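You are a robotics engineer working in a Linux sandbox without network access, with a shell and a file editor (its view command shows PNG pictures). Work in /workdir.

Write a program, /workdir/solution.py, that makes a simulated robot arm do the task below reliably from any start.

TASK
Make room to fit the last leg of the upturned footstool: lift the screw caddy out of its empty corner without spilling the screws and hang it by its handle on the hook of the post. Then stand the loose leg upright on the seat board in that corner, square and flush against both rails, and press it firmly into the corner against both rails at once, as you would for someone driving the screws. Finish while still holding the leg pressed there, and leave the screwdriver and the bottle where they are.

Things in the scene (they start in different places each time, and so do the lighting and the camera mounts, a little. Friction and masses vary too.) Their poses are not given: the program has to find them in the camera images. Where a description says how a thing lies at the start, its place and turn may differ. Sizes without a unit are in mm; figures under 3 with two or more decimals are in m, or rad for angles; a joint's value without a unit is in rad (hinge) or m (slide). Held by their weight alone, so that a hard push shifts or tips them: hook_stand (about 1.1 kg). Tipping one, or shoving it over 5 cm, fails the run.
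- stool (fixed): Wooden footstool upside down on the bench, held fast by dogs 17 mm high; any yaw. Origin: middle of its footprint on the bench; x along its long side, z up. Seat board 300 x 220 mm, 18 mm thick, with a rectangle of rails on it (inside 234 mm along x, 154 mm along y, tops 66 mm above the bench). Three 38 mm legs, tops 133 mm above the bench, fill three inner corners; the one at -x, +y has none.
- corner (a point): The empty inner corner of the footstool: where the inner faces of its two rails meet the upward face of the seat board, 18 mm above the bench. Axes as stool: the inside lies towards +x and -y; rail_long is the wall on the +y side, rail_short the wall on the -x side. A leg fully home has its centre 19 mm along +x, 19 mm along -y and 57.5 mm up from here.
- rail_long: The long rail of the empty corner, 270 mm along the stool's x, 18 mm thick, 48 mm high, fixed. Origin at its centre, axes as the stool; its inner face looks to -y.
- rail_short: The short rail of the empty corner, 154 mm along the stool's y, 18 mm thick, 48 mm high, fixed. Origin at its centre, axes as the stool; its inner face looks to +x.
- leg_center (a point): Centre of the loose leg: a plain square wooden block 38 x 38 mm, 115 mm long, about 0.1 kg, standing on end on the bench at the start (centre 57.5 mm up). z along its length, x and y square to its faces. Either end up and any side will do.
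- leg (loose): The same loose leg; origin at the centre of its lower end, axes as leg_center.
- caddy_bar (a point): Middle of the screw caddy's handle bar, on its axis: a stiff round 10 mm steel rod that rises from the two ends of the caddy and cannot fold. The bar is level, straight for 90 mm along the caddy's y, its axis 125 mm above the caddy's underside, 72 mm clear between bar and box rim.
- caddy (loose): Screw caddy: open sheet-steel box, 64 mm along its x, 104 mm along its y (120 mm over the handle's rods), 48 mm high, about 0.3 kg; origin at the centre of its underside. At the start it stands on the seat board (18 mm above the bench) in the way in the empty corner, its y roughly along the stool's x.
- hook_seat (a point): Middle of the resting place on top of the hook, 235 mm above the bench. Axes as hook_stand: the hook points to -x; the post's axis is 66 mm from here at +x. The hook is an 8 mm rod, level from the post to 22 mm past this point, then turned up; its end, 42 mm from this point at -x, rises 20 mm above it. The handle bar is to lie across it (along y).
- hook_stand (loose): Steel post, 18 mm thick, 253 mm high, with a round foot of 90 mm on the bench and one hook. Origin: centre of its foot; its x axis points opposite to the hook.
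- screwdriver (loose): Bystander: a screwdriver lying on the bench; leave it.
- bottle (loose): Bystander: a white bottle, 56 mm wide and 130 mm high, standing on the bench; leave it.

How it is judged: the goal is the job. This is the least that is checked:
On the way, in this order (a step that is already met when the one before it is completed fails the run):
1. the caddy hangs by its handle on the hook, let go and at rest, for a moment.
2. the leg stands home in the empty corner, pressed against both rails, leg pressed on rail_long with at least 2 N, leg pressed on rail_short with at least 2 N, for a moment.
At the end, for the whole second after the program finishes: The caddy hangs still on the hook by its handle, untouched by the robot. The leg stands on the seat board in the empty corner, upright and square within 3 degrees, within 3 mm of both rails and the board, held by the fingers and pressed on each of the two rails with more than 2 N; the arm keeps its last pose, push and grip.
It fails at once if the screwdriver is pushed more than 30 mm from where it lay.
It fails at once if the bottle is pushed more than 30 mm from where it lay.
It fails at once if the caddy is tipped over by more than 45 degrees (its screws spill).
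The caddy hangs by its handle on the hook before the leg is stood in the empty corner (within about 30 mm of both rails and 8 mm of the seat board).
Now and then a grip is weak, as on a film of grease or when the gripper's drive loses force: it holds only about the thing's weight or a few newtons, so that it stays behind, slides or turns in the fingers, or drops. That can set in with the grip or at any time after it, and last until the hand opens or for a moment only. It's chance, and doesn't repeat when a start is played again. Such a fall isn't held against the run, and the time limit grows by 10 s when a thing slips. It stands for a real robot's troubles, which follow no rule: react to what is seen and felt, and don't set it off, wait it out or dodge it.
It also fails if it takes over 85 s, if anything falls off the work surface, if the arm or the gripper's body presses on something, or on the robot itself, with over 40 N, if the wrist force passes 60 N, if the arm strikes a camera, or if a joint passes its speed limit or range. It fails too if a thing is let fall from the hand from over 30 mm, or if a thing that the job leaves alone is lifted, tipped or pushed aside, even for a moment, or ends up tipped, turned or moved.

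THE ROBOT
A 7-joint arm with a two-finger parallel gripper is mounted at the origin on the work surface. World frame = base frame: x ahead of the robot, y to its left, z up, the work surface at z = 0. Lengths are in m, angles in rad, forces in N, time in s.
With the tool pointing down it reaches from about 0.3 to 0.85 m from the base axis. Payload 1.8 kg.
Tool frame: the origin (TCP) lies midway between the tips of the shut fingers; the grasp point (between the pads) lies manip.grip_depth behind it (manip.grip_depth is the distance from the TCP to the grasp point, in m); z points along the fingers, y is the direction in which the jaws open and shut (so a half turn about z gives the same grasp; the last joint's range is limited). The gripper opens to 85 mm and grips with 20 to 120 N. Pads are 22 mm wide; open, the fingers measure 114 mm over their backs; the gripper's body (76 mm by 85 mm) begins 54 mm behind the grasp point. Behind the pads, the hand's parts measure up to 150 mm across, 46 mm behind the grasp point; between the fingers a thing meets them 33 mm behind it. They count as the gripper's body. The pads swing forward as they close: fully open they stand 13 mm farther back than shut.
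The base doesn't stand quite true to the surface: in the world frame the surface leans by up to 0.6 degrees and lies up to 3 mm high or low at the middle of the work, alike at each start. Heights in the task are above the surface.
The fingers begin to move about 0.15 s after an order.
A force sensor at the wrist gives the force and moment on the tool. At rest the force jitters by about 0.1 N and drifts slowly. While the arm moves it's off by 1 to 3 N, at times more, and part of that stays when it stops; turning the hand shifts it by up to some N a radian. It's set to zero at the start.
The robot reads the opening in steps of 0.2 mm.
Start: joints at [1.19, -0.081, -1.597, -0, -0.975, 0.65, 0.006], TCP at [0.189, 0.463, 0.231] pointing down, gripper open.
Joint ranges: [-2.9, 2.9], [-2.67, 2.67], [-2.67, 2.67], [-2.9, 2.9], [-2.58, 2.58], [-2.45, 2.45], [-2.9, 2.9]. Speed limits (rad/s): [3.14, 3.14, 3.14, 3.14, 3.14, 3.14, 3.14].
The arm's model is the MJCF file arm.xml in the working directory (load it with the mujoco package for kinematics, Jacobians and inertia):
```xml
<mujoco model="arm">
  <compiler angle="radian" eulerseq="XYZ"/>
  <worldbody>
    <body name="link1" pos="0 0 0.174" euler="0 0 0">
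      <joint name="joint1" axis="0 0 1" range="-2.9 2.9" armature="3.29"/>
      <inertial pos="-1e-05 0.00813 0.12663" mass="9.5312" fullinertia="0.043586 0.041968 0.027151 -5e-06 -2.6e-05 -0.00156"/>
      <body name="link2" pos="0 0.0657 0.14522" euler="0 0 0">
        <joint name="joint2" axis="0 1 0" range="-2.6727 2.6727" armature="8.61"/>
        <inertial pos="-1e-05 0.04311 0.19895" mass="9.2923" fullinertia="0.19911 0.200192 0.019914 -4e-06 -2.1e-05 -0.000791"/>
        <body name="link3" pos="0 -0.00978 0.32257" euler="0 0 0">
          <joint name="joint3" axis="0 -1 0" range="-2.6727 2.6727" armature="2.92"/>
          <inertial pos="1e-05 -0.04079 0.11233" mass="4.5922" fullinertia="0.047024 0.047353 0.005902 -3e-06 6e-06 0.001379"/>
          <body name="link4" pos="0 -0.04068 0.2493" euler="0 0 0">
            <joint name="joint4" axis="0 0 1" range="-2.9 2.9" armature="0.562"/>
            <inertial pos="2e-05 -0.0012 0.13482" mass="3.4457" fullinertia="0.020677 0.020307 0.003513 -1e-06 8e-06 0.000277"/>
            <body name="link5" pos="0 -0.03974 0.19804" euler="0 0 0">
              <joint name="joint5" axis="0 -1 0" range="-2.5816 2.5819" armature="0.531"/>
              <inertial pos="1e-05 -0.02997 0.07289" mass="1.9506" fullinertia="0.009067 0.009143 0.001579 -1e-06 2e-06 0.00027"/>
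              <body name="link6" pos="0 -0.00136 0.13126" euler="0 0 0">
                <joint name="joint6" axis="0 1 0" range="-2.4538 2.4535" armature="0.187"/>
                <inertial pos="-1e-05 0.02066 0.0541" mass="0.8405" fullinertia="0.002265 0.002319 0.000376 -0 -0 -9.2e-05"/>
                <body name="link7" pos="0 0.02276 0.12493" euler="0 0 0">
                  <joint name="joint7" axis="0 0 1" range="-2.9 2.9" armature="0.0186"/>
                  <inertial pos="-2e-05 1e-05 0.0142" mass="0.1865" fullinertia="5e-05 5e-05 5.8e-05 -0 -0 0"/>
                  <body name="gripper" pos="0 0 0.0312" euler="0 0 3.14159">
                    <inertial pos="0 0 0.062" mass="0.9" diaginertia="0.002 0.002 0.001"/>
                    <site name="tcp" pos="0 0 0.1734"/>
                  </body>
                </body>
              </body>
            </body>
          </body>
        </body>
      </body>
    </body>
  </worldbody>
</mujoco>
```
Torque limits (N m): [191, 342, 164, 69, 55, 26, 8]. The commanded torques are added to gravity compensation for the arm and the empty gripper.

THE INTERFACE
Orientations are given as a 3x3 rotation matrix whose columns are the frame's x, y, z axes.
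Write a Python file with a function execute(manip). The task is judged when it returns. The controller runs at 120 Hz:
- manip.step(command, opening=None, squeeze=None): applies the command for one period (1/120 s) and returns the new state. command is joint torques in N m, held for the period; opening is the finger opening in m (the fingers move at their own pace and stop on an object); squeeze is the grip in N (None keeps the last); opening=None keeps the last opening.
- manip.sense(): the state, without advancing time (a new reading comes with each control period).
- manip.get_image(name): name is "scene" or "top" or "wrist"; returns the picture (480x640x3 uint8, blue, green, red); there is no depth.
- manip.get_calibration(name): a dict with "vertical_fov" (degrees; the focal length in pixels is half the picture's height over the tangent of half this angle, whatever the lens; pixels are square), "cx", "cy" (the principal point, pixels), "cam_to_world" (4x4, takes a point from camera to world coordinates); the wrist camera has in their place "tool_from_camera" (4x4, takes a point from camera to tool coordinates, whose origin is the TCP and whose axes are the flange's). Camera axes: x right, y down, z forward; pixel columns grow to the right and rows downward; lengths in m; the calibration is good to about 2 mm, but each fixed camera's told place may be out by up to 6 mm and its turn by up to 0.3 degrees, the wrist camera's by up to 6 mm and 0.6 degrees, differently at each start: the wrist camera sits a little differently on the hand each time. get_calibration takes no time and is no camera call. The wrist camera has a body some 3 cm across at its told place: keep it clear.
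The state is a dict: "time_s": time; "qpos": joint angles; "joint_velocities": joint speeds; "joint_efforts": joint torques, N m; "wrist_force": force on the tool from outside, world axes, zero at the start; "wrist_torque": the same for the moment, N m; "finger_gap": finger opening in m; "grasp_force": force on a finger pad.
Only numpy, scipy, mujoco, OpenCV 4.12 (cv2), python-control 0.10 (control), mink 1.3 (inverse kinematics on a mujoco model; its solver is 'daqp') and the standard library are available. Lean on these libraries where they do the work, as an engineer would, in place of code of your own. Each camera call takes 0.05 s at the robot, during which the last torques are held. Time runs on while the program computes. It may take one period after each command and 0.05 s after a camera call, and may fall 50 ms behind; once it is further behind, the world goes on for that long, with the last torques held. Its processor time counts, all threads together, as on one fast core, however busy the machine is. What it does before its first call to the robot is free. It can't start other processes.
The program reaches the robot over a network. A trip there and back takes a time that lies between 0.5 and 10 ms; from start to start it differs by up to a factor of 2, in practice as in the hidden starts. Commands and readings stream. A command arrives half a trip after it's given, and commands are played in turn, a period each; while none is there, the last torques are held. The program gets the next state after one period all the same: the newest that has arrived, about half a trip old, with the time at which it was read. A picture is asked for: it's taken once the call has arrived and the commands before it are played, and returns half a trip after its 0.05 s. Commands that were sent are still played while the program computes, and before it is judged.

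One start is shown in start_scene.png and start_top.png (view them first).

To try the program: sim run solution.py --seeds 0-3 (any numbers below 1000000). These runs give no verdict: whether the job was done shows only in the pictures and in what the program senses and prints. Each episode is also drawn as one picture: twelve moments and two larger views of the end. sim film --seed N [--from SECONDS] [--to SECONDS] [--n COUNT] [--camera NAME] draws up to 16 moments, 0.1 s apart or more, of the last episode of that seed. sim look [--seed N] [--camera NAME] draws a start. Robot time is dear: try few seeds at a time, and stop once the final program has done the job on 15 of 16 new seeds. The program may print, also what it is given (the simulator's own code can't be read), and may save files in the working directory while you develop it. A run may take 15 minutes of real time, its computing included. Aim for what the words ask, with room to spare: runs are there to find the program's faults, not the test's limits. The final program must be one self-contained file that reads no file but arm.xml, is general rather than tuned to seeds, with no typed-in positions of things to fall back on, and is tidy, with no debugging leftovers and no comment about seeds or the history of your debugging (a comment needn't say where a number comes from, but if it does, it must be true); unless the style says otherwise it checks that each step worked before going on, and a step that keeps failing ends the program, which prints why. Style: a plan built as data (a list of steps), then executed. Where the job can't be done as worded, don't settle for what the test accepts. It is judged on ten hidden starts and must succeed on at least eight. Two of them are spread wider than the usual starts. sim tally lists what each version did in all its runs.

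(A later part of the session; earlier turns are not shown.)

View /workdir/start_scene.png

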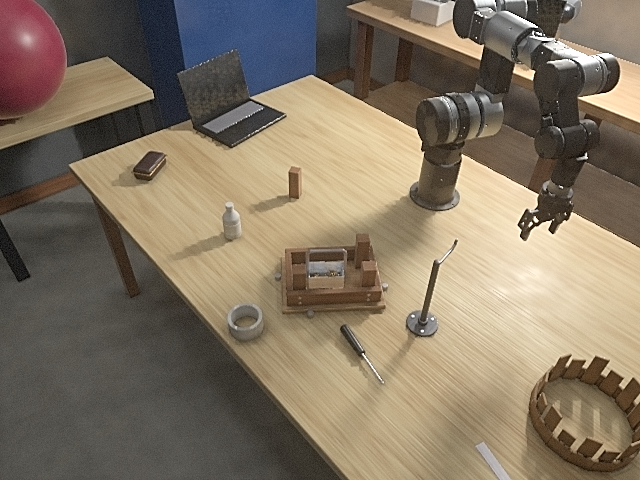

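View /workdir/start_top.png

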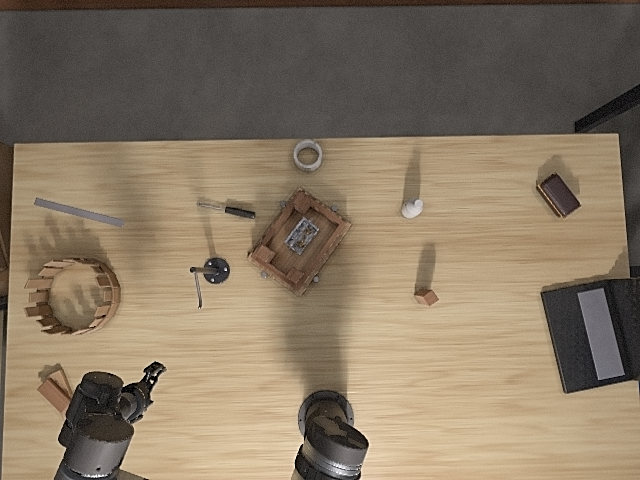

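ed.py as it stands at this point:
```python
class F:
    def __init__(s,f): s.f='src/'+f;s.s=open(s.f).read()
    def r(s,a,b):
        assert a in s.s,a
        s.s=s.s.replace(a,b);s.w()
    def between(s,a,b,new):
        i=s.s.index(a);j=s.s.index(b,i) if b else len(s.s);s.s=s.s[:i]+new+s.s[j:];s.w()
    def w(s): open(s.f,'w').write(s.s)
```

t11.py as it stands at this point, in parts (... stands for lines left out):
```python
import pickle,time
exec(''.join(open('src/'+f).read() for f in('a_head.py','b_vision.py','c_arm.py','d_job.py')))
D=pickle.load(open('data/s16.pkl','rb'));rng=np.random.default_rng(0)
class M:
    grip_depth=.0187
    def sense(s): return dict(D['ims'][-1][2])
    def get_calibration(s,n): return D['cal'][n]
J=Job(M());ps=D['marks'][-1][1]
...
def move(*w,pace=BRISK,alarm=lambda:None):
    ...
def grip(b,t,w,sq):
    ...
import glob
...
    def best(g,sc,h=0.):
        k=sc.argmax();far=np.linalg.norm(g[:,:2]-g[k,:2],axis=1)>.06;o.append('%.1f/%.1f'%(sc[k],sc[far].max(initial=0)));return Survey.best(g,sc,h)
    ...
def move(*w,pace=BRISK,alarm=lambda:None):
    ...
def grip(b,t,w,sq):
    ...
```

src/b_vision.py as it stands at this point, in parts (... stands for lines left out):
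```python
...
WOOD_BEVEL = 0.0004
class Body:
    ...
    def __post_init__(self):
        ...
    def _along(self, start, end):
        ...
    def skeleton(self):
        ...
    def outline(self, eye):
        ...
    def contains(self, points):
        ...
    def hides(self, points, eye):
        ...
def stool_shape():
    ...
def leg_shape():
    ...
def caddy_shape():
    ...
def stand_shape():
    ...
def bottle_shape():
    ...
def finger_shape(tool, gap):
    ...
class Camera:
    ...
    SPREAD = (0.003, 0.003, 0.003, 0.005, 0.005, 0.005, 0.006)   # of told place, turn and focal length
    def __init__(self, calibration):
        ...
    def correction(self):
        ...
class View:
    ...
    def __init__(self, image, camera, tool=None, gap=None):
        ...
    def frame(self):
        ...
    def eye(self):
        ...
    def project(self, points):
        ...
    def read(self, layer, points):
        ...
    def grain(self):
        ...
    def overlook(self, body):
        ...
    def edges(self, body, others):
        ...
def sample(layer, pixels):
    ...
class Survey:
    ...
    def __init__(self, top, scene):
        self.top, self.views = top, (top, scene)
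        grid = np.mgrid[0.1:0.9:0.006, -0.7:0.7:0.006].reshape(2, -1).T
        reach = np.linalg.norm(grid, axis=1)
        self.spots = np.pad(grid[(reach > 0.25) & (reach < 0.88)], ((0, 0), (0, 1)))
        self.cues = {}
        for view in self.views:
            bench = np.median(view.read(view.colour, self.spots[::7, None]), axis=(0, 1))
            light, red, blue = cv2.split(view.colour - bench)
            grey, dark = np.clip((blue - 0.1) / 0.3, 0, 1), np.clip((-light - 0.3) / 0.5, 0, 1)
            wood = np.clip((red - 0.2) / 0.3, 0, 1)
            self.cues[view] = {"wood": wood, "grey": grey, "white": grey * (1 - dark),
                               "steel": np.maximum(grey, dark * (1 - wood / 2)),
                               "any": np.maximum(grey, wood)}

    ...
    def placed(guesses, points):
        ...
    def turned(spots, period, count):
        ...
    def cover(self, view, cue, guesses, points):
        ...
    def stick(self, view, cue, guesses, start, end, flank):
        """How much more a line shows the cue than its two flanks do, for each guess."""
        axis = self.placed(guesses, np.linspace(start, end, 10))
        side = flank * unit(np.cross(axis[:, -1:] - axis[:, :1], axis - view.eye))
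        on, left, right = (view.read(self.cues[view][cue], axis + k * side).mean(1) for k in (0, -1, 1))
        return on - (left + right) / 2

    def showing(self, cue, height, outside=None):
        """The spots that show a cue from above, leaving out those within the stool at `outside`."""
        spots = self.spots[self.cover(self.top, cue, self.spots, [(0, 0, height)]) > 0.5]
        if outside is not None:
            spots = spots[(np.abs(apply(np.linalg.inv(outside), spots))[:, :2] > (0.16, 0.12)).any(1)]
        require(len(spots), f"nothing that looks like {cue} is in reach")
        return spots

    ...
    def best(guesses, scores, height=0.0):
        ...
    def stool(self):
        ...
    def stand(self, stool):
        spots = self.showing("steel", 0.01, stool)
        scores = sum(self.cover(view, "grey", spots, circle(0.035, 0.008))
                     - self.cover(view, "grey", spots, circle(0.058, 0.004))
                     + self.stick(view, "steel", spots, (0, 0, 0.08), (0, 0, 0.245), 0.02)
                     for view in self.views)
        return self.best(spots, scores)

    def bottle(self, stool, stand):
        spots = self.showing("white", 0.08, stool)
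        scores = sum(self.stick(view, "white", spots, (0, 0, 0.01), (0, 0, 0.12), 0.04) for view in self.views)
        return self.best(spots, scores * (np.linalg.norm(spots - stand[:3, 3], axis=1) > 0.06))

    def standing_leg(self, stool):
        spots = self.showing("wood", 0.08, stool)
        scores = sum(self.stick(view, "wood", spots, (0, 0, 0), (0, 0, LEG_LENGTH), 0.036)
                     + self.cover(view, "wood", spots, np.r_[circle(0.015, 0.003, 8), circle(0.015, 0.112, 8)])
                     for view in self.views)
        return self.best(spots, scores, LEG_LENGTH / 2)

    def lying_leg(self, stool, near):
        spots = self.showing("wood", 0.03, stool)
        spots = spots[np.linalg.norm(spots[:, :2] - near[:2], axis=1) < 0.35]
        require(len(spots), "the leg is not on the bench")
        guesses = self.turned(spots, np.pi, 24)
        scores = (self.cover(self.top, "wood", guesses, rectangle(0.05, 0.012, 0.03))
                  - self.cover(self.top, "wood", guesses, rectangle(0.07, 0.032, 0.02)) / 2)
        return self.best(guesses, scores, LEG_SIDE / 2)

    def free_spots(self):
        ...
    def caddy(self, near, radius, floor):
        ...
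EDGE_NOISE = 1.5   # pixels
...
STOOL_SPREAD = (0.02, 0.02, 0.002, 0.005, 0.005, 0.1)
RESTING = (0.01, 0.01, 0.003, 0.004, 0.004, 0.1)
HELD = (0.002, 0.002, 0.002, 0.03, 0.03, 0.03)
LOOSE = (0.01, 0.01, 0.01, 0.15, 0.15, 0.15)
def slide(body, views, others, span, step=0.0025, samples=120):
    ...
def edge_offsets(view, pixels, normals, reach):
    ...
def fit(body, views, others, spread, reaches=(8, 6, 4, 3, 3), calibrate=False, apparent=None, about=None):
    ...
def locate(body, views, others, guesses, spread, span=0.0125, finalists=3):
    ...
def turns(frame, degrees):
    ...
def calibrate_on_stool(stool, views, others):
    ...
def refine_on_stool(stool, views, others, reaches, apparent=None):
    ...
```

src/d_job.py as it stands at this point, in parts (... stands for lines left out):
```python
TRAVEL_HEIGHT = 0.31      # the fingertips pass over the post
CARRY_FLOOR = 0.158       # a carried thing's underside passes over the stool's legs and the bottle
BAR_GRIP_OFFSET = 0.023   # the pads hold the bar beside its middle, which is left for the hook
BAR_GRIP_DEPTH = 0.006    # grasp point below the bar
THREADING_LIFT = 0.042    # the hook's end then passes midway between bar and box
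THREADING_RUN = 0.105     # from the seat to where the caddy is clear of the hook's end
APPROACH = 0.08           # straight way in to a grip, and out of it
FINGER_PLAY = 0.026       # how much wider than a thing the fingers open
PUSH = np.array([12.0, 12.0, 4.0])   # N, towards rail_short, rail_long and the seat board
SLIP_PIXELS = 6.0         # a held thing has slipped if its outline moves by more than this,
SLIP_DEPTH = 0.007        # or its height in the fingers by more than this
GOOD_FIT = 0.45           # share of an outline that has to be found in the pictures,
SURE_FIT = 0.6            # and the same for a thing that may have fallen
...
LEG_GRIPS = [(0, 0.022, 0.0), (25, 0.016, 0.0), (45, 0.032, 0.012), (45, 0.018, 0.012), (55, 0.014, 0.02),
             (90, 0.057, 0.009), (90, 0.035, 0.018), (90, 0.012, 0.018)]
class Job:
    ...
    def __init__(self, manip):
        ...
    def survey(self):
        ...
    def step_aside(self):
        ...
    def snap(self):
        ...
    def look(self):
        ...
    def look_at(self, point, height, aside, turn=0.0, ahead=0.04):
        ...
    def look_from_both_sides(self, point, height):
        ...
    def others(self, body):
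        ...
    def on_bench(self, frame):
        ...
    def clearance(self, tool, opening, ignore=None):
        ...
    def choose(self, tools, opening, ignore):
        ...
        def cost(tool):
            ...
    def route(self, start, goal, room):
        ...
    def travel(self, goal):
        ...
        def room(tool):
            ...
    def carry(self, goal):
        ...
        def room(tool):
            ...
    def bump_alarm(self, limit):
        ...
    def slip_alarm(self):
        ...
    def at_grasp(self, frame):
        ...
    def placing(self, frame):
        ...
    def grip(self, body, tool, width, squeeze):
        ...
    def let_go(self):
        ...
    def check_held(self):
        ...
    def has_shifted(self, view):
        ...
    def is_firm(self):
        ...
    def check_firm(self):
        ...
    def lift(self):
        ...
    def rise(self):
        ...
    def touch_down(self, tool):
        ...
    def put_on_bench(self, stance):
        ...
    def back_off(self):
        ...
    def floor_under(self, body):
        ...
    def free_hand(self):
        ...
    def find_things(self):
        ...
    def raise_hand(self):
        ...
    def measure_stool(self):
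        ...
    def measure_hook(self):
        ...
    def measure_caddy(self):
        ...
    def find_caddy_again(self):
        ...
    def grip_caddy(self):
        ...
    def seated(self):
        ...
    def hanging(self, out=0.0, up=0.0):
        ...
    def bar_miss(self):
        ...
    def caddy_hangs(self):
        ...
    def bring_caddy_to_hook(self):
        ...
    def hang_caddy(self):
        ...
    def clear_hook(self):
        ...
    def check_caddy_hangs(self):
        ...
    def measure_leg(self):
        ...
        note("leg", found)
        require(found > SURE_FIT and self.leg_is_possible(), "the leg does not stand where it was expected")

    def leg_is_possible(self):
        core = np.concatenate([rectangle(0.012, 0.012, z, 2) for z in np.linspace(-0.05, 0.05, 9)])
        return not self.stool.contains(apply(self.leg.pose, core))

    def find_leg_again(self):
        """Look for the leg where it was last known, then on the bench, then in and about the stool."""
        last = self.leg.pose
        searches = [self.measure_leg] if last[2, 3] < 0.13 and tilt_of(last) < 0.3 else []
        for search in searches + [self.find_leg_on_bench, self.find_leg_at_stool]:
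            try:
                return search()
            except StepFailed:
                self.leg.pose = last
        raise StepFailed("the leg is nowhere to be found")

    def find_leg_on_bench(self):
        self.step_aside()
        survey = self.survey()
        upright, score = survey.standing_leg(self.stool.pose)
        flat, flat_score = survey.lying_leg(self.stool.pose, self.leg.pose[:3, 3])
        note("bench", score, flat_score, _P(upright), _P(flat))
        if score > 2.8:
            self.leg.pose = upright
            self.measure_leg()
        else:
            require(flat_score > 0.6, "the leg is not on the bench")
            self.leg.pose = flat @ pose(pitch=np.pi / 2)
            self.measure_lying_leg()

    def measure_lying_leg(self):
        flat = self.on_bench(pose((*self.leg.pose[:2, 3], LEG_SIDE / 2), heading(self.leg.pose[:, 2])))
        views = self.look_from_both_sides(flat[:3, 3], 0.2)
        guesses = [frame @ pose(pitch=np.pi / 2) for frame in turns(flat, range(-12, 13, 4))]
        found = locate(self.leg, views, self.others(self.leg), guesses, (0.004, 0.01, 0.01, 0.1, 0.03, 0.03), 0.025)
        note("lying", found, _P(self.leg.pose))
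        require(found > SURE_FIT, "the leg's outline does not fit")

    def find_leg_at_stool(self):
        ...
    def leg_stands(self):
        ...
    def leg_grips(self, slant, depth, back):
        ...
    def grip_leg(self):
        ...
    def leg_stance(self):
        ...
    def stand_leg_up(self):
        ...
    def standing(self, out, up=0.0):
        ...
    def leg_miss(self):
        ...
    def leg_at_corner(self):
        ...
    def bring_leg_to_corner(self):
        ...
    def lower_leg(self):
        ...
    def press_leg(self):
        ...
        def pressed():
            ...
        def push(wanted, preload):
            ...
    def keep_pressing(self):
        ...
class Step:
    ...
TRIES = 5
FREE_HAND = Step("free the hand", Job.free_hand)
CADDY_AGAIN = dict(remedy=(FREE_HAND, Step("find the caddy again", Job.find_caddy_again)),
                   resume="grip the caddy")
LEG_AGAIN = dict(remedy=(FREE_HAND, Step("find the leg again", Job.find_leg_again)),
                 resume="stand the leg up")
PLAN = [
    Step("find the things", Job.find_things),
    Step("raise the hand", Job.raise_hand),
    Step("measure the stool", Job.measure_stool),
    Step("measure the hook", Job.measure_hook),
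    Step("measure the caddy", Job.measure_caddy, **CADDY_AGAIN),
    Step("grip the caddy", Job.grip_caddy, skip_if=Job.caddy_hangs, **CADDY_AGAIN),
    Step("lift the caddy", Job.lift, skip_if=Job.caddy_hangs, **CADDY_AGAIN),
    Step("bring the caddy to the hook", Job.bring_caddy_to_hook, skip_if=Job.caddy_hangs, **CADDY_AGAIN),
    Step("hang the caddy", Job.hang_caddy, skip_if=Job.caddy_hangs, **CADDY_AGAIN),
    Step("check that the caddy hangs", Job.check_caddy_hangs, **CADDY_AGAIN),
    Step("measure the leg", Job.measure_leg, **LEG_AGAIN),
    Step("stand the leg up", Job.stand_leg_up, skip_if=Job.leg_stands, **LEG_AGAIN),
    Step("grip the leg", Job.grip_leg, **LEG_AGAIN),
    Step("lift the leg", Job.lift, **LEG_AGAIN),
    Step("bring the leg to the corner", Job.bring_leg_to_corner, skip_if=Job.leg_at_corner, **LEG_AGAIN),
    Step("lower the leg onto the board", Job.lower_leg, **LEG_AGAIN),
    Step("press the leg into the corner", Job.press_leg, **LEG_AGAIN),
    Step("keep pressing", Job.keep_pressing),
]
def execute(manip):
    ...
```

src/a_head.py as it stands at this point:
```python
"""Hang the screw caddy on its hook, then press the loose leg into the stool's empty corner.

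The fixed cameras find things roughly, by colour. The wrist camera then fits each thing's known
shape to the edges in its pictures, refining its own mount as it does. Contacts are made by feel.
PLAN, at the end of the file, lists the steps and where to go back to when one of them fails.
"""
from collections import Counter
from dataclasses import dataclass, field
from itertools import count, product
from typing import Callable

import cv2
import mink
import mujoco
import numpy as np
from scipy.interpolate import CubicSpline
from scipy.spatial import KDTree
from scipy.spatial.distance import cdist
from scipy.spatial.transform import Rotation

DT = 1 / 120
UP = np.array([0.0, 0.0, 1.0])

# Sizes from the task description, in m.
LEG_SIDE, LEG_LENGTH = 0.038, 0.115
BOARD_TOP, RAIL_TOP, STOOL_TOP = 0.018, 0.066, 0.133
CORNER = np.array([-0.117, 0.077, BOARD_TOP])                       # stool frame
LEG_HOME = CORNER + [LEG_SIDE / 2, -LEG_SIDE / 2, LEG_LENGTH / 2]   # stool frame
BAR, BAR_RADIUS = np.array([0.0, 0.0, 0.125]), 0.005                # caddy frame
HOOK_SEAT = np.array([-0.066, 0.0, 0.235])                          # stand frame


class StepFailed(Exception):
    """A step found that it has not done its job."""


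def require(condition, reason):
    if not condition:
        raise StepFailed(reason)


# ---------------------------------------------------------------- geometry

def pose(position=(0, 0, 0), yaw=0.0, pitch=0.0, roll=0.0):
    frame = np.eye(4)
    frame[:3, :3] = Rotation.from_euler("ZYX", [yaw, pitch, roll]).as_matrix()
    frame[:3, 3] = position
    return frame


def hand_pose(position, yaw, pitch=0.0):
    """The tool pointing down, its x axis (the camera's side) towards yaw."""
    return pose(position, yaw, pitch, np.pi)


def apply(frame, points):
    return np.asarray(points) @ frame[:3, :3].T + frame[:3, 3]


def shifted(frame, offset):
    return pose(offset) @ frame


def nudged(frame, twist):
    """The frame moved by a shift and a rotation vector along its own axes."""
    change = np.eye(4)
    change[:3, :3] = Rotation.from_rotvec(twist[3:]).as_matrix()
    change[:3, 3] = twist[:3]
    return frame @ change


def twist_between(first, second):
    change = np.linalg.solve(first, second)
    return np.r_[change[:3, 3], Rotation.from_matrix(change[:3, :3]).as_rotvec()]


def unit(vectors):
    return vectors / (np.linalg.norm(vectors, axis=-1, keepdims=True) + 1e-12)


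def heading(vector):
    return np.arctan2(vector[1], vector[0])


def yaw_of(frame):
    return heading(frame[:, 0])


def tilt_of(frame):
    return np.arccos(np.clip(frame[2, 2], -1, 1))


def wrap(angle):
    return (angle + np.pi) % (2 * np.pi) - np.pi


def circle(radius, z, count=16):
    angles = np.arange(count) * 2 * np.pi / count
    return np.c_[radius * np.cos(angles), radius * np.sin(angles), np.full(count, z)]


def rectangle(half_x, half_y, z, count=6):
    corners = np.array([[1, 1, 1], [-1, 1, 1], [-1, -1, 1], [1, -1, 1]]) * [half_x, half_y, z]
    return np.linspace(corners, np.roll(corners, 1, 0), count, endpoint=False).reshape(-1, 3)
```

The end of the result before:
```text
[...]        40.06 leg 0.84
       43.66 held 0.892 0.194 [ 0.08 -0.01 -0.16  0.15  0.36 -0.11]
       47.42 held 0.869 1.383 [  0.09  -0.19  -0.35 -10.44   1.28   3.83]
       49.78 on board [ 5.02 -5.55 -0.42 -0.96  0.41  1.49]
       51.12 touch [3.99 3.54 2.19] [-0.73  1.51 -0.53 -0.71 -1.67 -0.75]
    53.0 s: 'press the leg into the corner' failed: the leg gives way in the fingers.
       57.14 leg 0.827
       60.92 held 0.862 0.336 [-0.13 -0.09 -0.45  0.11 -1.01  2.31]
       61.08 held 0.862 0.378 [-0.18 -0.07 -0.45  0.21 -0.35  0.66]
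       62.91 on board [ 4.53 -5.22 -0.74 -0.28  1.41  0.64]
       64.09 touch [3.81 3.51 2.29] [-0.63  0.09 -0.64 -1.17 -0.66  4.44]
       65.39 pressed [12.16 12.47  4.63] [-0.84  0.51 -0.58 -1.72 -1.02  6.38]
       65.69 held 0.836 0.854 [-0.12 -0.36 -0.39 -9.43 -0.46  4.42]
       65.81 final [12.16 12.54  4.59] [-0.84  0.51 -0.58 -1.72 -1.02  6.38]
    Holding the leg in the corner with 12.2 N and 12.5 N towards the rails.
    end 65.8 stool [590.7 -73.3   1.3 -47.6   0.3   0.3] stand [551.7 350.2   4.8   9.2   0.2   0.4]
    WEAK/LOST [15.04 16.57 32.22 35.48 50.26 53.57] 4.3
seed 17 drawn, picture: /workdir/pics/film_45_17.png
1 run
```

```bash
cd /workdir; python - <<'E'
from ed import F
f=F('b_vision.py')
f.between("    def bottle(","    def lying_leg",'''    def bottle(self, stool, stand):
        spots = self.showing("white", 0.08, stool)
        scores = sum(self.stick(view, "white", spots, (0, 0, 0.04), (0, 0, 0.125), 0.04)
                     + self.cover(view, "white", spots, circle(0.02, 0.06))
                     - self.surround(view, "white", spots, 0.13, 0.045) for view in self.views)
        return self.best(spots, scores * (np.linalg.norm(spots - stand[:3, 3], axis=1) > 0.06))

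    def standing_leg(self, stool):
        spots = self.showing("wood", 0.08, stool)
        scores = sum(self.stick(view, "wood", spots, (0, 0, 0), (0, 0, LEG_LENGTH), 0.036)
                     + self.cover(view, "wood", spots, np.r_[circle(0.015, 0.003, 8), circle(0.015, 0.112, 8)])
                     - self.surround(view, "wood", spots, LEG_LENGTH, 0.04) for view in self.views)
        return self.best(spots, scores, LEG_LENGTH / 2)

''')
f.r('''    def showing(''','''    def surround(self, view, cue, spots, height, radius):
        """How much of the cue shows on a loop just outside an upright thing, for each spot."""
        ends = self.placed(spots, [(0, 0, 0), (0, 0, height)])
        sight = unit(ends[:, :1] - view.eye)
        side = unit(np.cross(sight, UP))
        across, along, _ = circle(radius, 0).T[..., None]
        loop = np.where(along > 0, ends[:, 1:], ends[:, :1]) + across * side + along * np.cross(side, sight)
        return view.read(self.cues[view][cue], loop).mean(1)

    def showing(''')
f.r("reach < 0.88","reach < 0.85")
f.r("wood = np.clip((red - 0.2) / 0.3, 0, 1)","wood = np.clip((red - 0.15) / 0.25, 0, 1)")
s=open('t11.py').read();s=s[:s.index('worst=[9')].replace("o.append('%.1f/%.1f'%(sc[k],sc[far].max(initial=0)))","o.append('%.1f/%.1f'%(sc[k],sc[far].max(initial=0))+str(g[k,:2].round(2))+str(g[(sc*far).argmax(),:2].round(2)))");open('t12.py','w').write(s)
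E
python t12.py
```

```text
data/s0.pkl 1.6/0.0[ 0.59 -0.05][ 0.6  -0.06] 2.3/1.1[ 0.52 -0.36][0.63 0.25] 3.8/2.0[0.57 0.31][0.39 0.69] 3.6/1.3[ 0.69 -0.26][0.83 0.07]
data/s1.pkl 1.4/0.0[0.58 0.03][0.58 0.02] 2.7/1.3[0.58 0.4 ][ 0.63 -0.27] 3.8/2.2[ 0.45 -0.23][0.47 0.7 ] 3.9/1.9[ 0.64 -0.26][0.83 0.08]
data/s10.pkl 1.6/0.0[ 0.51 -0.1 ][ 0.51 -0.09] 2.5/0.9[0.51 0.4 ][0.65 0.25] 3.3/2.0[ 0.6  -0.35][0.47 0.7 ] 3.6/1.5[ 0.66 -0.29][ 0.83 -0.02]
data/s11.pkl 1.4/0.0[ 0.53 -0.08][ 0.53 -0.08] 2.9/0.9[0.49 0.43][ 0.65 -0.35] 3.9/2.1[ 0.42 -0.41][0.47 0.69] 3.6/1.8[ 0.65 -0.34][0.84 0.01]
data/s12.pkl 1.7/0.0[0.47 0.06][0.47 0.06] 3.3/1.2[0.62 0.36][ 0.68 -0.27] 3.8/2.2[ 0.59 -0.39][0.48 0.69] 3.9/2.1[ 0.68 -0.26][0.83 0.11]
data/s13.pkl 1.3/0.0[0.48 0.08][0.49 0.09] 2.9/1.0[0.56 0.41][0.63 0.27] 3.6/2.1[ 0.39 -0.22][0.48 0.7 ] 3.9/2.1[ 0.65 -0.26][ 0.84 -0.06]
data/s14.pkl 1.6/0.0[0.55 0.06][0.54 0.06] 2.8/1.1[0.58 0.39][ 0.71 -0.32] 3.8/2.1[ 0.62 -0.33][0.47 0.7 ] 3.9/1.0[ 0.71 -0.31][ 0.84 -0.08]
data/s15.pkl 1.5/0.0[ 0.51 -0.03][ 0.51 -0.04] 2.4/1.3[0.44 0.32][ 0.71 -0.27] 3.9/2.1[ 0.56 -0.34][0.47 0.7 ] 4.0/2.2[ 0.71 -0.26][0.84 0.04]
data/s16.pkl 1.4/0.0[ 0.6  -0.12][ 0.6  -0.12] 2.3/1.0[0.5  0.25][ 0.66 -0.34] 3.6/2.1[ 0.45 -0.28][0.47 0.7 ] 3.9/2.0[ 0.66 -0.33][0.82 0.06]
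data/s17.pkl 1.1/0.0[ 0.6  -0.06][ 0.57 -0.07] 2.2/1.0[0.55 0.34][0.63 0.23] 3.3/2.2[ 0.4  -0.21][0.47 0.7 ] 3.2/1.1[ 0.68 -0.29][ 0.84 -0.05]
data/s2.pkl 1.5/0.0[0.57 0.04][0.57 0.04] 2.1/1.0[ 0.41 -0.27][ 0.65 -0.27] 3.8/2.0[0.54 0.27][0.47 0.7 ] 3.8/1.6[ 0.65 -0.26][0.84 0.01]
data/s3.pkl 1.5/0.0[ 0.59 -0.06][ 0.59 -0.06] 2.5/1.2[ 0.57 -0.39][ 0.69 -0.35] 3.7/1.9[0.6  0.36][0.45 0.7 ] 3.9/2.1[ 0.68 -0.34][0.83 0.06]
data/s4.pkl 1.6/0.0[ 0.59 -0.07][ 0.58 -0.06] 3.0/1.1[0.63 0.25][ 0.73 -0.26] 3.9/1.9[ 0.48 -0.39][0.47 0.69] 3.7/2.1[ 0.72 -0.26][0.81 0.06]
data/s5.pkl 1.4/0.0[0.56 0.09][0.54 0.09] 2.3/0.9[ 0.59 -0.38][ 0.69 -0.29] 3.8/2.1[0.44 0.39][0.48 0.69] 4.0/1.9[ 0.69 -0.28][ 0.84 -0.06]
data/s6.pkl 1.3/0.0[0.59 0.11][0.57 0.1 ] 2.2/0.9[ 0.57 -0.41][ 0.66 -0.29] 3.0/1.7[0.65 0.28][0.38 0.7 ] 3.6/1.7[ 0.67 -0.29][ 0.83 -0.03]
data/s7.pkl 1.3/0.0[0.51 0.  ][0.5  0.01] 2.6/1.0[0.63 0.24][ 0.83 -0.04] 3.7/1.6[ 0.59 -0.33][0.45 0.7 ] 3.7/2.1[ 0.67 -0.27][0.84 0.03]
data/s8.pkl 1.3/0.0[0.56 0.08][0.55 0.07] 2.6/0.8[ 0.5  -0.29][0.68 0.25] 3.4/2.1[0.54 0.34][0.47 0.69] 3.1/1.9[ 0.65 -0.3 ][0.84 0.01]
data/s9.pkl 1.4/0.0[ 0.52 -0.11][ 0.52 -0.13] 2.3/1.0[ 0.6  -0.41][ 0.68 -0.27] 3.6/2.1[0.5  0.36][0.48 0.7 ] 3.5/2.0[ 0.69 -0.29][0.83 0.12]
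```

```bash
cd /workdir; python - <<'E'
from ed import F
f=F('d_job.py')
f.between("    def find_leg_again","    def measure_lying_leg",'''    def find_leg_again(self):
        """Look for the leg where it was last known, then on the bench, then in and about the stool."""
        last = self.leg.pose
        if last[2, 3] < STOOL_TOP and self.leg_stands():
            with suppress(StepFailed):
                return self.measure_leg()
        self.step_aside()
        survey = self.survey()
        with suppress(StepFailed):
            upright, score = survey.standing_leg(self.stool.pose)
            require(score > 2.5, "the leg does not stand on the bench")
            self.leg.pose = upright
            return self.measure_leg()
        with suppress(StepFailed):
            flat, score = survey.lying_leg(self.stool.pose, last[:3, 3])
            require(score > 0.6, "the leg does not lie on the bench")
            self.leg.pose = flat @ pose(pitch=np.pi / 2)
            return self.measure_lying_leg()
        return self.find_leg_at_stool()

''')
F('a_head.py').r("from dataclasses","from contextlib import suppress\nfrom dataclasses")
F('a_head.py').between("def tilt_of","def wrap","")
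E
cat > build.sh <<'E'
cat src/[a-d]_*.py | grep -v -E '^\s+note\(' > solution.py
E
sh build.sh; awk 'length>118{print FILENAME":"NR": "length}' solution.py; python -m pyflakes solution.py 2>&1 | head; sed -n '/-- the arm/,$p' solution.py
```

```text
solution.py:1177: 121
solution.py:1331: 122
# ---------------------------------------------------------------- the arm

@dataclass(frozen=True)
class Pace:
    speed: float
    acceleration: float
    turn_speed: float
    turn_acceleration: float

    def duration(self, distance, angle):
        """Time of a minimum-jerk move that keeps within this pace."""
        return max(0.2, 1.875 * distance / self.speed, np.sqrt(5.77 * distance / self.acceleration),
                   1.875 * angle / self.turn_speed, np.sqrt(5.77 * angle / self.turn_acceleration))


BRISK, LOADED, CAREFUL = Pace(0.8, 2.5, 2.3, 8.0), Pace(0.5, 1.2, 1.8, 5.0), Pace(0.15, 0.8, 1.0, 3.0)


class Arm:
    """Joint servo, Cartesian moves and the gripper.

    The joints are elastic: the angles are read at the links and the speeds at the motors. The servo
    therefore works on the motors' angles, which it gets by integrating their speeds.
    """

    JOINT_SPRINGS = np.array([3500, 5900, 2880, 1200, 860, 300, np.inf])
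    STIFFNESS = np.array([2200, 4500, 1800, 280, 260, 110, 12.0])
    DAMPING = np.array([130, 260, 100, 16, 14, 5.5, 0.55])
    DRY_FRICTION = np.array([7.9, 15.5, 9.7, 2.7, 2.5, 0.93, 0.36])
    VISCOUS_FRICTION = np.array([5.4, 6.2, 4.6, 1.2, 1.2, 0.4, 0.2])
    HOLD_STIFFNESS = np.array([2600, 3700, 2450, 920, 660, 380, 0])   # of the robot's own position hold
    LINK_TRUST = np.array([0.025] * 6 + [1.0])   # per period, pulls the motor angles to the links'
    POSTURE = np.array([0, 0.1, -1.5, 0, -0.95, 0.6, 0])
    MAX_JOINT_SPEED = 2.3
    SWAY_PERIOD = 0.22

    def __init__(self, manip):
        self.manip = manip
        self.model = mujoco.MjModel.from_xml_path("arm.xml")
        self.data = mujoco.MjData(self.model)
        self.ik = mink.Configuration(self.model)
        self.goal = mink.FrameTask("tcp", "site", 1.0, 0.5)
        self.posture = mink.PostureTask(self.model, cost=[1e-4, 2e-3, 2e-3, 4e-3, 2e-3, 2e-3, 1e-5])
        self.posture.set_target(self.POSTURE)
        self.limits = [mink.ConfigurationLimit(self.model, min_distance_from_limits=0.06)]
        self.opening, self.squeeze = 0.085, 40.0
        self.state = manip.sense()
        self.target = np.array(self.state["qpos"])
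        self.sag = self.model_torques(self.target) / self.JOINT_SPRINGS
        self.motors = self.target + self.sag
        self.force, self.tare_force = np.zeros(3), np.zeros(3)

    @property
    def time(self):
        return self.state["time_s"]

    @property
    def gap(self):
        return self.state["finger_gap"]

    @property
    def tool(self):
        return self.forward(self.state["qpos"])

    @property
    def felt(self):
        """The smoothed force on the tool since the last tare."""
        return self.force - self.tare_force

    def forward(self, joints):
        self.ik.update(joints)
        return self.ik.get_transform_frame_to_world("tcp", "site").as_matrix()

    def inverse(self, frame, joints, rounds=3):
        self.ik.update(joints)
        self.goal.set_target(mink.SE3.from_matrix(frame))
        for _ in range(rounds):
            change = mink.solve_ik(self.ik, [self.goal, self.posture], 1.0, "daqp", 1e-6, limits=self.limits)
            self.ik.integrate_inplace(change, 1.0)
        return self.ik.q.copy()

    def push_torques(self, force, point):
        """Joint torques with which the hand exerts a force at a world point."""
        jacobian = np.zeros((3, 7))
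        self.ik.update(self.state["qpos"])
        mujoco.mj_jac(self.model, self.ik.data, jacobian, None, point, self.model.body("gripper").id)
        return jacobian.T @ force

    def model_torques(self, joints, speeds=0.0, accelerations=0.0):
        self.data.qpos[:], self.data.qvel[:], self.data.qacc[:] = joints, speeds, accelerations
        mujoco.mj_inverse(self.model, self.data)
        return self.data.qfrc_inverse.copy()

    def send(self, torques, load=0.0):
        """One control period. `load` is what the joints' springs carry besides the arm's weight."""
        before = self.state
        self.state = self.manip.step(torques, opening=self.opening, squeeze=self.squeeze)
        period = min(self.time - before["time_s"], 3 * DT)
        self.motors += period * (before["joint_velocities"] + self.state["joint_velocities"]) / 2
        self.motors += self.LINK_TRUST * (self.state["qpos"] + self.sag + load / self.JOINT_SPRINGS - self.motors)
        self.force += 0.35 * (self.state["wrist_force"] - self.force)

    def servo(self, joints, speeds=0.0, accelerations=0.0, push=0.0, load=0.0):
        """One period of tracking. `push` winds up the joints' springs; `load` is the push that is felt."""
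        weight = self.model_torques(joints)
        inertia = self.model_torques(joints, speeds, accelerations) - weight
        sag = weight / self.JOINT_SPRINGS
        speeds = speeds + (sag - self.sag) / DT
        self.target, self.sag = joints, sag
        error = joints + sag + push / self.JOINT_SPRINGS - speeds * DT - self.motors
        spring = self.STIFFNESS * error
        friction = self.DRY_FRICTION * np.tanh((speeds + 8 * error) / 0.003)
        friction *= np.where(np.abs(speeds) > 0.06, 1.0, 0.94)
        self.send(inertia + spring + self.DAMPING * (speeds - self.state["joint_velocities"])
                  + friction + self.VISCOUS_FRICTION * speeds + push,
                  load + inertia - self.model.dof_armature * accelerations)

    def wait(self, seconds, until=lambda: False):
        for _ in range(round(seconds / DT)):
            self.servo(self.target)
            if until():
                return True
        return False

    def settle(self):
        """Wait until the links have stopped swaying."""
        recent = []

        def still():
            recent.append(self.state["qpos"])
            return len(recent) >= 10 and np.ptp(recent[-10:], axis=0).max() < 0.0003

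        self.wait(0.6, still)

    def rest(self):
        """Come to a stop and leave the arm to its own friction, for pictures and computing."""
        self.settle()
        self.send(np.zeros(7))

    def tare(self):
        self.settle()
        readings = []
        for _ in range(12):
            self.servo(self.target)
            readings.append(self.state["wrist_force"])
        self.tare_force = np.mean(readings, axis=0)

    @staticmethod
    def coordinates(frame):
        """Position, yaw, pitch and roll from pointing down; the yaw is one the last joint can reach."""
        yaw, pitch, roll = Rotation.from_matrix(frame[:3, :3] * [1, -1, -1]).as_euler("ZYX")
        bearing = heading(frame[:, 3])
        return np.r_[frame[:3, 3], bearing + wrap(yaw - bearing), pitch, roll]

    @staticmethod
    def frame_at(coordinates):
        return pose(coordinates[:3], *coordinates[3:] + (0, 0, np.pi))

    def between(self, first, second, count):
        """Tool poses along the move from one to another."""
        return [self.frame_at(c) for c in np.linspace(self.coordinates(first), self.coordinates(second), count)]

    @staticmethod
    def slack(frame):
        """How far the hand and the wrist are from coming too near the base, or too far from it."""
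        radii = np.linalg.norm(apply(frame, [(0, 0, 0), (0, 0, -0.33)])[:, :2], axis=1)
        return min(radii.min() - 0.24, 0.84 - radii[1])

    def reaches(self, frame):
        """Whether the pose can be had with room left in every joint."""
        bearing = heading(frame[:, 3])
        seed = np.r_[bearing, self.POSTURE[1:6], bearing - self.coordinates(frame)[3]]
        joints = self.inverse(frame, np.clip(seed, -2.8, 2.8), rounds=8)
        return (self.slack(frame) > 0 and np.abs(twist_between(frame, self.forward(joints))).max() < 0.001
                and (np.abs(joints) < self.model.jnt_range[:, 1] - 0.25).all())

    def trajectory(self, waypoints, pace):
        """A joint spline along straight, slightly overlapping minimum-jerk moves."""
        knots = np.array([self.coordinates(frame) for frame in (self.forward(self.target), *waypoints)])
        changes = np.diff(knots, axis=0)
        spans = np.array([pace.duration(np.linalg.norm(c[:3]), np.linalg.norm(c[3:])) for c in changes])
        starts = np.r_[0, np.cumsum(spans[:-1] - 0.3 * np.minimum(spans[:-1], spans[1:]))]
        lags = np.arange(8) / 8 * self.SWAY_PERIOD   # averaging over one sway keeps from starting it
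        total = starts[-1] + spans[-1] + lags[-1]
        times = np.linspace(0, total, max(8, round(total / 0.06)))
        phase = np.clip((times[:, None] - lags[:, None, None] - starts) / spans, 0, 1)
        path = [self.target]
        for frame in map(self.frame_at, knots[0] + smooth_step(phase).mean(0) @ changes):
            path.append(self.inverse(frame, path[-1]))
            miss = np.abs(twist_between(frame, self.forward(path[-1])))
            require(miss[:3].max() < 0.002 and miss[3:].max() < 0.02, "the move is out of reach")
        path = np.array(path[1:])
        path += np.outer(1 - smooth_step(times / total), self.target - path[0])
        stretch = max(1.0, np.abs(np.gradient(path, times, axis=0)).max() / self.MAX_JOINT_SPEED)
        return CubicSpline(times * stretch, path, bc_type="clamped")

    def move(self, *waypoints, pace=BRISK, alarm=lambda: None):
        """Go through the waypoints. If alarm() gives a reason, brake on the path and fail with it."""
        self.send(np.zeros(7))
        spline = self.trajectory(waypoints, pace)
        clock, rate, reason = 0.0, 1.0, None
        while clock < spline.x[-1] and rate > 0:
            braking = 3.0 / pace.speed if reason else 0.0
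            self.servo(spline(clock), rate * spline(clock, 1),
                       rate ** 2 * spline(clock, 2) - braking * spline(clock, 1))
            reason = reason or alarm()
            rate -= braking * DT
            clock += rate * DT
        self.settle()
        require(not reason, reason)

    def creep(self, frame, push=0.0, load=0.0):
        """One period of a slow move."""
        joints = self.inverse(frame, self.target, rounds=1)
        self.servo(joints, np.clip((joints - self.target) / DT, -0.1, 0.1), push=push, load=load)

    def feel_down(self, distance, threshold, speed=0.008):
        """Sink slowly until something pushes up by `threshold`; returns whether it did."""
        start, depth = self.forward(self.target), 0.0
        for tick in count():
            depth += speed * DT * min(1.0, tick * DT / self.SWAY_PERIOD)
            self.creep(shifted(start, -depth * UP))
            if self.felt[2] > threshold or depth > distance:
                return depth <= distance

    def set_fingers(self, opening, squeeze=None):
        """Order the fingers to an opening and wait until they have stopped."""
        self.opening, self.squeeze = opening, squeeze or self.squeeze
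        self.wait(0.25)
        for _ in range(15):
            before = self.gap
            self.wait(0.08)
            if abs(self.gap - before) < 0.0003:
                break

    def hand_over(self, push):
        """The program's last command, after which the robot's own hold keeps the pose and the push.

        That hold adds to the last torques a pull of each motor towards its link's angle, which
        would unwind the joints' springs. The pull is cancelled in advance.
        """
        self.send(push + self.HOLD_STIFFNESS * (self.sag + push / self.JOINT_SPRINGS))


def smooth_step(phase):
    return phase ** 3 * (10 - 15 * phase + 6 * phase ** 2)


# ---------------------------------------------------------------- the job

TRAVEL_HEIGHT = 0.31      # the fingertips pass over the post
CARRY_FLOOR = 0.158       # a carried thing's underside passes over the stool's legs and the bottle
BAR_GRIP_OFFSET = 0.023   # the pads hold the bar beside its middle, which is left for the hook
BAR_GRIP_DEPTH = 0.006    # grasp point below the bar
THREADING_LIFT = 0.042    # the hook's end then passes midway between bar and box
THREADING_RUN = 0.105     # from the seat to where the caddy is clear of the hook's end
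APPROACH = 0.08           # straight way in to a grip, and out of it
FINGER_PLAY = 0.026       # how much wider than a thing the fingers open
PUSH = np.array([12.0, 12.0, 4.0])   # N, towards rail_short, rail_long and the seat board
SLIP_PIXELS = 6.0         # a held thing has slipped if its outline moves by more than this,
SLIP_DEPTH = 0.007        # or its height in the fingers by more than this
GOOD_FIT = 0.45           # share of an outline that has to be found in the pictures,
SURE_FIT = 0.6            # and the same for a thing that may have fallen

# Ways to hold the leg, best first: the hand's slant to its axis in degrees, the distance from its
# end to where the hand's axis crosses its own, and how far short of there the grasp point stays.
LEG_GRIPS = [(0, 0.022, 0.0), (25, 0.016, 0.0), (45, 0.032, 0.012), (45, 0.018, 0.012), (55, 0.014, 0.02),
             (90, 0.057, 0.009), (90, 0.035, 0.018), (90, 0.012, 0.018)]


class Job:
    """What is known about the scene, and the actions that the plan is made of."""

    def __init__(self, manip):
        self.stool, self.caddy, self.stand = stool_shape(), caddy_shape(), stand_shape()
        self.leg, self.bottle = leg_shape(), bottle_shape()
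        self.bodies = [self.stool, self.caddy, self.stand, self.leg, self.bottle]
        self.manip, self.arm = manip, Arm(manip)
        self.cameras = {name: Camera(manip.get_calibration(name)) for name in ("top", "scene", "wrist")}
        self.held = self.in_hand = self.seen_in_hand = self.held_gap = self.gripped_at = None
        self.free_spots = self.holding_torques = None
        self.stool_views, self.hand_pitch = [], 0.0

    # ------------------------------------------------------------ looking

    def survey(self):
        self.arm.rest()
        return Survey(*(View(self.manip.get_image(name), self.cameras[name]) for name in ("top", "scene")))

    def step_aside(self):
        """Take the arm out of the fixed cameras' way, to the side away from where the hand is."""
        bearing = -np.copysign(1.1, self.arm.tool[1, 3])
        self.travel(pose(yaw=bearing) @ hand_pose((0.45, 0, TRAVEL_HEIGHT), 0))

    def snap(self):
        return View(self.manip.get_image("wrist"), self.cameras["wrist"], self.arm.tool, self.arm.gap)

    def look(self):
        self.arm.rest()
        return self.snap()

    def look_at(self, point, height, aside, turn=0.0, ahead=0.04):
        """A wrist view with the TCP at a height and the camera ahead and to the left of a point."""
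        yaw = heading(point) + turn
        place = apply(pose((*point[:2], height), yaw), (ahead - self.cameras["wrist"].mount[0, 3], aside, 0))
        reach = np.linalg.norm(place[:2])
        place[:2] *= np.clip(reach, 0.3, 0.75) / reach
        self.travel(hand_pose(place, yaw))
        return self.look()

    def look_from_both_sides(self, point, height):
        self.arm.opening = 0.085
        side = np.copysign(0.085, np.cross(point, self.arm.tool[:3, 3])[2])
< truncated lines 316-579 >
...found upright; it may have tipped over")

    def grip_caddy(self):
        grips = [self.at_grasp(frame @ hand_pose(BAR - (0, BAR_GRIP_OFFSET, BAR_GRIP_DEPTH), np.pi / 2))
                 for frame in turns(self.caddy.pose, (0, 180))]
        self.grip(self.caddy, self.choose(grips, 2 * BAR_RADIUS + FINGER_PLAY, self.caddy), 2 * BAR_RADIUS, 80.0)

    def seated(self):
        """The caddy's pose when it hangs on the hook's seat."""
        return self.stand.pose @ pose(HOOK_SEAT + BAR_RADIUS * UP - BAR)

    def hanging(self, out=0.0, up=0.0):
        """The tool pose that puts the bar on the hook's seat, or out from and above it."""
        tools = [frame @ hand_pose(BAR, np.pi / 2, self.hand_pitch) @ pose(-apply(self.in_hand, BAR))
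                 for frame in turns(self.seated() @ pose((-out, 0, up)), (0, 180))]
        return self.choose(tools, self.arm.gap, self.caddy)

    def bar_miss(self):
        """Where the middle of the bar is from its place on the hook, along the stand's axes."""
        return apply(np.linalg.solve(self.seated(), self.caddy.pose), BAR) - BAR

    def caddy_hangs(self):
        return self.held is not self.caddy and (np.abs(self.bar_miss()) < (0.04, 0.03, 0.025)).all()

    def bring_caddy_to_hook(self):
        self.hand_pitch = 0.0
        self.rise()
        self.carry(self.hanging(THREADING_RUN, THREADING_LIFT))
        if self.has_shifted(self.look()):
            # If it has turned in the fingers and is held fast again, tilting the hand levels it.
            if self.is_firm():
                self.hand_pitch = np.clip(np.arcsin(-self.in_hand[0, 2]), -0.3, 0.3)
            self.arm.move(self.hanging(THREADING_RUN, THREADING_LIFT), pace=CAREFUL, alarm=self.slip_alarm)
            self.has_shifted(self.look())
            require(apply(self.in_hand, BAR)[0] > 0.017, "the fingers leave no room for the hook")

    def hang_caddy(self):
        self.arm.move(self.hanging(0, THREADING_LIFT), pace=LOADED, alarm=self.bump_alarm(7.0))
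        try:
            self.touch_down(self.hanging())
        except StepFailed:
            # In a weak grip the bar can come to rest on the hook without that being felt.
            if not (self.held and self.has_shifted(self.look()) and np.abs(self.bar_miss()).max() < 0.01):
                raise
        self.let_go()
        self.back_off()

    def clear_hook(self):
        """Draw the held caddy back off the hook, if it is on it."""
        if self.held is self.caddy and np.linalg.norm(self.bar_miss()[:2]) < 0.09:
            self.arm.move(self.hanging(-self.bar_miss()[0], THREADING_LIFT), self.hanging(THREADING_RUN, THREADING_LIFT),
                          pace=CAREFUL, alarm=self.slip_alarm)

    def check_caddy_hangs(self):
        found = locate(self.caddy, [self.look()], [self.stand], [self.caddy.pose, self.seated()],
                       (0.01, 0.01, 0.003, 0.1, 0.1, 0.1))
        require(found > GOOD_FIT and self.caddy_hangs(), "the caddy is not on the hook")

    # ------------------------------------------------------------ the leg

    def measure_leg(self):
        """Measure the leg where it is believed to stand."""
        centre = self.leg.pose[:3, 3]
        views = self.look_from_both_sides(centre, 0.22)
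        upright = self.on_bench(pose((*centre[:2], self.floor_under(self.leg) + LEG_LENGTH / 2)))
        found = locate(self.leg, views, self.others(self.leg), turns(upright, range(0, 90, 8)), RESTING, 0.025)
        require(found > SURE_FIT and self.leg_is_possible(), "the leg does not stand where it was expected")

    def leg_is_possible(self):
        core = np.concatenate([rectangle(0.012, 0.012, z, 2) for z in np.linspace(-0.05, 0.05, 9)])
        return not self.stool.contains(apply(self.leg.pose, core))

    def find_leg_again(self):
        """Look for the leg where it was last known, then on the bench, then in and about the stool."""
        last = self.leg.pose
        if last[2, 3] < STOOL_TOP and self.leg_stands():
            with suppress(StepFailed):
                return self.measure_leg()
        self.step_aside()
        survey = self.survey()
        with suppress(StepFailed):
            upright, score = survey.standing_leg(self.stool.pose)
            require(score > 2.5, "the leg does not stand on the bench")
            self.leg.pose = upright
            return self.measure_leg()
        with suppress(StepFailed):
            flat, score = survey.lying_leg(self.stool.pose, last[:3, 3])
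            require(score > 0.6, "the leg does not lie on the bench")
            self.leg.pose = flat @ pose(pitch=np.pi / 2)
            return self.measure_lying_leg()
        return self.find_leg_at_stool()

    def measure_lying_leg(self):
        flat = self.on_bench(pose((*self.leg.pose[:2, 3], LEG_SIDE / 2), heading(self.leg.pose[:, 2])))
        views = self.look_from_both_sides(flat[:3, 3], 0.2)
        guesses = [frame @ pose(pitch=np.pi / 2) for frame in turns(flat, range(-12, 13, 4))]
        found = locate(self.leg, views, self.others(self.leg), guesses, (0.004, 0.01, 0.01, 0.1, 0.03, 0.03), 0.025)
        require(found > SURE_FIT, "the leg's outline does not fit")

    def find_leg_at_stool(self):
        """Try the leg lying, leaning and standing all over the stool, among the edges that are not the stool's."""
        views = self.look_from_both_sides(self.stool.pose[:3, 3], 0.34)
        for view in views:
            view.overlook(self.stool)
        stances = [(90, floor, 180) for floor in (BOARD_TOP, RAIL_TOP)] + [(0, BOARD_TOP, 90)]
        stances += [(lean, BOARD_TOP, 360) for lean in (30, 47, 62)]
        slid, fitted = [], []
        for lean, floor, period in stances:
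            lean = np.radians(lean)
            height = floor + (LEG_LENGTH * np.cos(lean) + LEG_SIDE * np.sin(lean)) / 2
            for frame in turns(self.stool.pose @ pose(height * UP), range(0, period, 9)):
                self.leg.pose = frame @ pose(pitch=lean)
                slid.append((slide(self.leg, views, [], 0.15, 0.005, 40), self.leg.pose))
        for _, frame in sorted(slid, key=lambda entry: -entry[0])[:20]:
            locate(self.leg, views, [self.stool], [frame], LOOSE)
            fitted.append((fit(self.leg, views, [self.stool], LOOSE) * self.leg_is_possible(), self.leg.pose))
        found, self.leg.pose = max(fitted, key=lambda entry: entry[0])
        require(found > SURE_FIT, "the leg is not in the stool")

    def leg_stands(self):
        return abs(self.leg.pose[2, 2]) > 0.98

    def leg_grips(self, slant, depth, back):
        """The tool poses from above for one kind of grip, each with the leg's frame turned held end up."""
        grip = hand_pose((0, 0, LEG_LENGTH / 2 - depth), 0, np.radians(slant)) @ pose((0, 0, -back))
        frames = [frame for roll in (0, np.pi) for frame in turns(self.leg.pose @ pose(roll=roll), range(0, 360, 90))]
        return [(tool, frame) for frame in frames for tool in turns(self.at_grasp(frame @ grip), (0, 180))
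                if tool[2, 2] < -0.62]

    def grip_leg(self):
        """Take the leg with the first kind of grip for which there is room."""
        opening = LEG_SIDE + FINGER_PLAY
        for kind in LEG_GRIPS[:1] if self.leg_stands() else LEG_GRIPS:
            grips = [(tool, frame) for tool, frame in self.leg_grips(*kind)
                     if self.clearance(tool, opening, self.leg) > 0
                     and self.arm.reaches(tool) and self.arm.reaches(shifted(tool, CARRY_FLOOR * UP))]
            if grips:
                best = self.choose([tool for tool, _ in grips], opening, self.leg)
                self.leg.pose = next(frame for tool, frame in grips if tool is best)
                return self.grip(self.leg, best, LEG_SIDE, 120.0)
        raise StepFailed("there is no room for the fingers around the leg")

    def leg_stance(self):
        """How the held leg can be put down: on end, or on its side if it is held crosswise."""
        if self.in_hand[2, 2] < -0.4:
            return pose(LEG_LENGTH / 2 * UP)
        sides = turns(pose(LEG_SIDE / 2 * UP, pitch=np.pi / 2), range(0, 360, 90))
        return min(sides, key=lambda frame: self.placing(frame)[2, 2])

    def stand_leg_up(self):
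        """Stand a fallen leg on the bench; from a tight place it is first laid out in the open."""
        for _ in range(2):
            self.grip_leg()
            self.rise()
            self.put_on_bench(self.leg_stance())
            if self.leg_stands():
                return self.measure_leg()
            self.measure_lying_leg()
        raise StepFailed("the leg still lies on its side")

    def standing(self, out, up=0.0):
        """The tool pose that stands the leg out from both rails and above the board."""
        homes = turns(self.stool.pose @ pose(LEG_HOME), range(0, 360, 90))
        tool = self.choose([self.placing(frame) for frame in homes], LEG_SIDE, self.leg)
        return shifted(tool, self.stool.pose[:3, :3] @ (out, -out, up))

    def leg_miss(self):
        """Shift and turn of the leg from its home, along the stool's axes."""
        home = self.stool.pose @ pose(LEG_HOME)
        return min((twist_between(home, frame) for frame in turns(self.leg.pose, range(0, 360, 90))),
                   key=lambda twist: abs(twist[5]))

    def leg_at_corner(self):
        way = np.abs(twist_between(self.arm.tool, self.standing(0.005)))
        return way[:3].max() < 0.025 and way[3:].max() < 0.12

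    def bring_leg_to_corner(self):
        self.rise()
        self.carry(self.standing(0.009, CARRY_FLOOR - BOARD_TOP))
        self.arm.move(self.standing(0.009, 0.068), pace=LOADED, alarm=self.slip_alarm)

    def lower_leg(self):
        has_shifted = self.has_shifted(self.look())
        self.touch_down(self.standing(0.012 if has_shifted else 0.005))
        require(not has_shifted, "the leg shifted in the fingers")
        require(abs(self.leg_miss()[2]) < 0.009, "the leg did not come to rest at the board's height")

    def press_leg(self):
        """Slide the leg over the board until it meets both rails, build up the push, and check that it holds."""
        arm = self.arm
        inward = self.stool.pose[:3, :3] * [-1, 1, -1]
        contact = apply(self.stool.pose, (*LEG_HOME[:2], RAIL_TOP - 0.015))
        start, advance = arm.forward(arm.target), np.zeros(3)
        light = np.array([5.0, 5.0, 2.0])

        def pressed():
            return -arm.felt @ inward

        def push(wanted, preload):
            advance[:] += DT * np.clip((0.0015, 0.0015, 0.0009) * (wanted - pressed()), -0.006, 0.006)
            torques = arm.push_torques(inward @ np.c_[preload, pressed()], contact)
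            arm.creep(shifted(start, inward @ advance), *torques.T)
            self.check_held()
            self.check_firm()
            require((self.leg_miss()[:3] * (-1, 1, -1) < (0.006, 0.006, 0.015)).all(), "the leg gives way in the fingers")

        try:
            for _ in range(round(4 / DT)):
                push(light, np.clip(pressed() / 2, 0, light))
                if (pressed()[:2] > 0.7 * light[:2]).all():
                    break
            for share in np.clip(np.arange(0, 1.3, DT) / 0.6, 0, 1):
                push(light + share * (PUSH - light), light / 3 + share * (PUSH - light / 3))
            torques = self.holding_torques = arm.push_torques(inward @ PUSH, contact)
            for _ in range(round(0.3 / DT)):
                arm.send(torques, torques)
            require(not self.has_shifted(self.snap()), "the leg shifted in the fingers")
            for _ in range(6):
                arm.send(torques, torques)
            miss = np.abs(self.leg_miss())
            require((pressed()[:2] > 0.7 * PUSH[:2]).all(), "the push on the rails does not hold")
            self.check_firm()
            require(miss[:2].max() < 0.004 and miss[3:].max() < np.radians(2), "the leg is not square in the corner")
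        except StepFailed:
            for tool in arm.between(arm.tool, start, 80):
                arm.creep(tool)
            raise
        print("Holding the leg in the corner with {:.1f} N and {:.1f} N towards the rails.".format(*pressed()))

    def keep_pressing(self):
        self.arm.hand_over(self.holding_torques)


# ---------------------------------------------------------------- the plan

@dataclass(frozen=True)
class Step:
    name: str
    action: Callable                        # raises StepFailed if its own check fails
    remedy: tuple = ()                      # steps to take after a failure ...
    resume: str = None                      # ... before going on from this step (default: this one again)
    skip_if: Callable = lambda job: False


TRIES = 5
FREE_HAND = Step("free the hand", Job.free_hand)
CADDY_AGAIN = dict(remedy=(FREE_HAND, Step("find the caddy again", Job.find_caddy_again)),
                   resume="grip the caddy")
LEG_AGAIN = dict(remedy=(FREE_HAND, Step("find the leg again", Job.find_leg_again)),
                 resume="stand the leg up")

PLAN = [
    Step("find the things", Job.find_things),
    Step("raise the hand", Job.raise_hand),
    Step("measure the stool", Job.measure_stool),
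    Step("measure the hook", Job.measure_hook),
    Step("measure the caddy", Job.measure_caddy, **CADDY_AGAIN),
    Step("grip the caddy", Job.grip_caddy, skip_if=Job.caddy_hangs, **CADDY_AGAIN),
    Step("lift the caddy", Job.lift, skip_if=Job.caddy_hangs, **CADDY_AGAIN),
    Step("bring the caddy to the hook", Job.bring_caddy_to_hook, skip_if=Job.caddy_hangs, **CADDY_AGAIN),
    Step("hang the caddy", Job.hang_caddy, skip_if=Job.caddy_hangs, **CADDY_AGAIN),
    Step("check that the caddy hangs", Job.check_caddy_hangs, **CADDY_AGAIN),
    Step("measure the leg", Job.measure_leg, **LEG_AGAIN),
    Step("stand the leg up", Job.stand_leg_up, skip_if=Job.leg_stands, **LEG_AGAIN),
    Step("grip the leg", Job.grip_leg, **LEG_AGAIN),
    Step("lift the leg", Job.lift, **LEG_AGAIN),
    Step("bring the leg to the corner", Job.bring_leg_to_corner, skip_if=Job.leg_at_corner, **LEG_AGAIN),
    Step("lower the leg onto the board", Job.lower_leg, **LEG_AGAIN),
    Step("press the leg into the corner", Job.press_leg, **LEG_AGAIN),
    Step("keep pressing", Job.keep_pressing),
]


def execute(manip):
    cv2.setNumThreads(1)
    job = Job(manip)
    queue, failures = list(PLAN), Counter()
    while queue:
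        step = queue[0]
        try:
            if not step.skip_if(job):
                step.action(job)
            queue.pop(0)
        except StepFailed as failure:
            failures[step.name] += 1
            print(f"{job.arm.time:.1f} s: '{step.name}' failed: {failure}.")
            if failures[step.name] == TRIES:
                print(f"Giving up: '{step.name}' has failed {TRIES} times.")
                job.arm.rest()
                return
            if step.resume:
                queue = [*step.remedy, *PLAN[[other.name for other in PLAN].index(step.resume):]]
```

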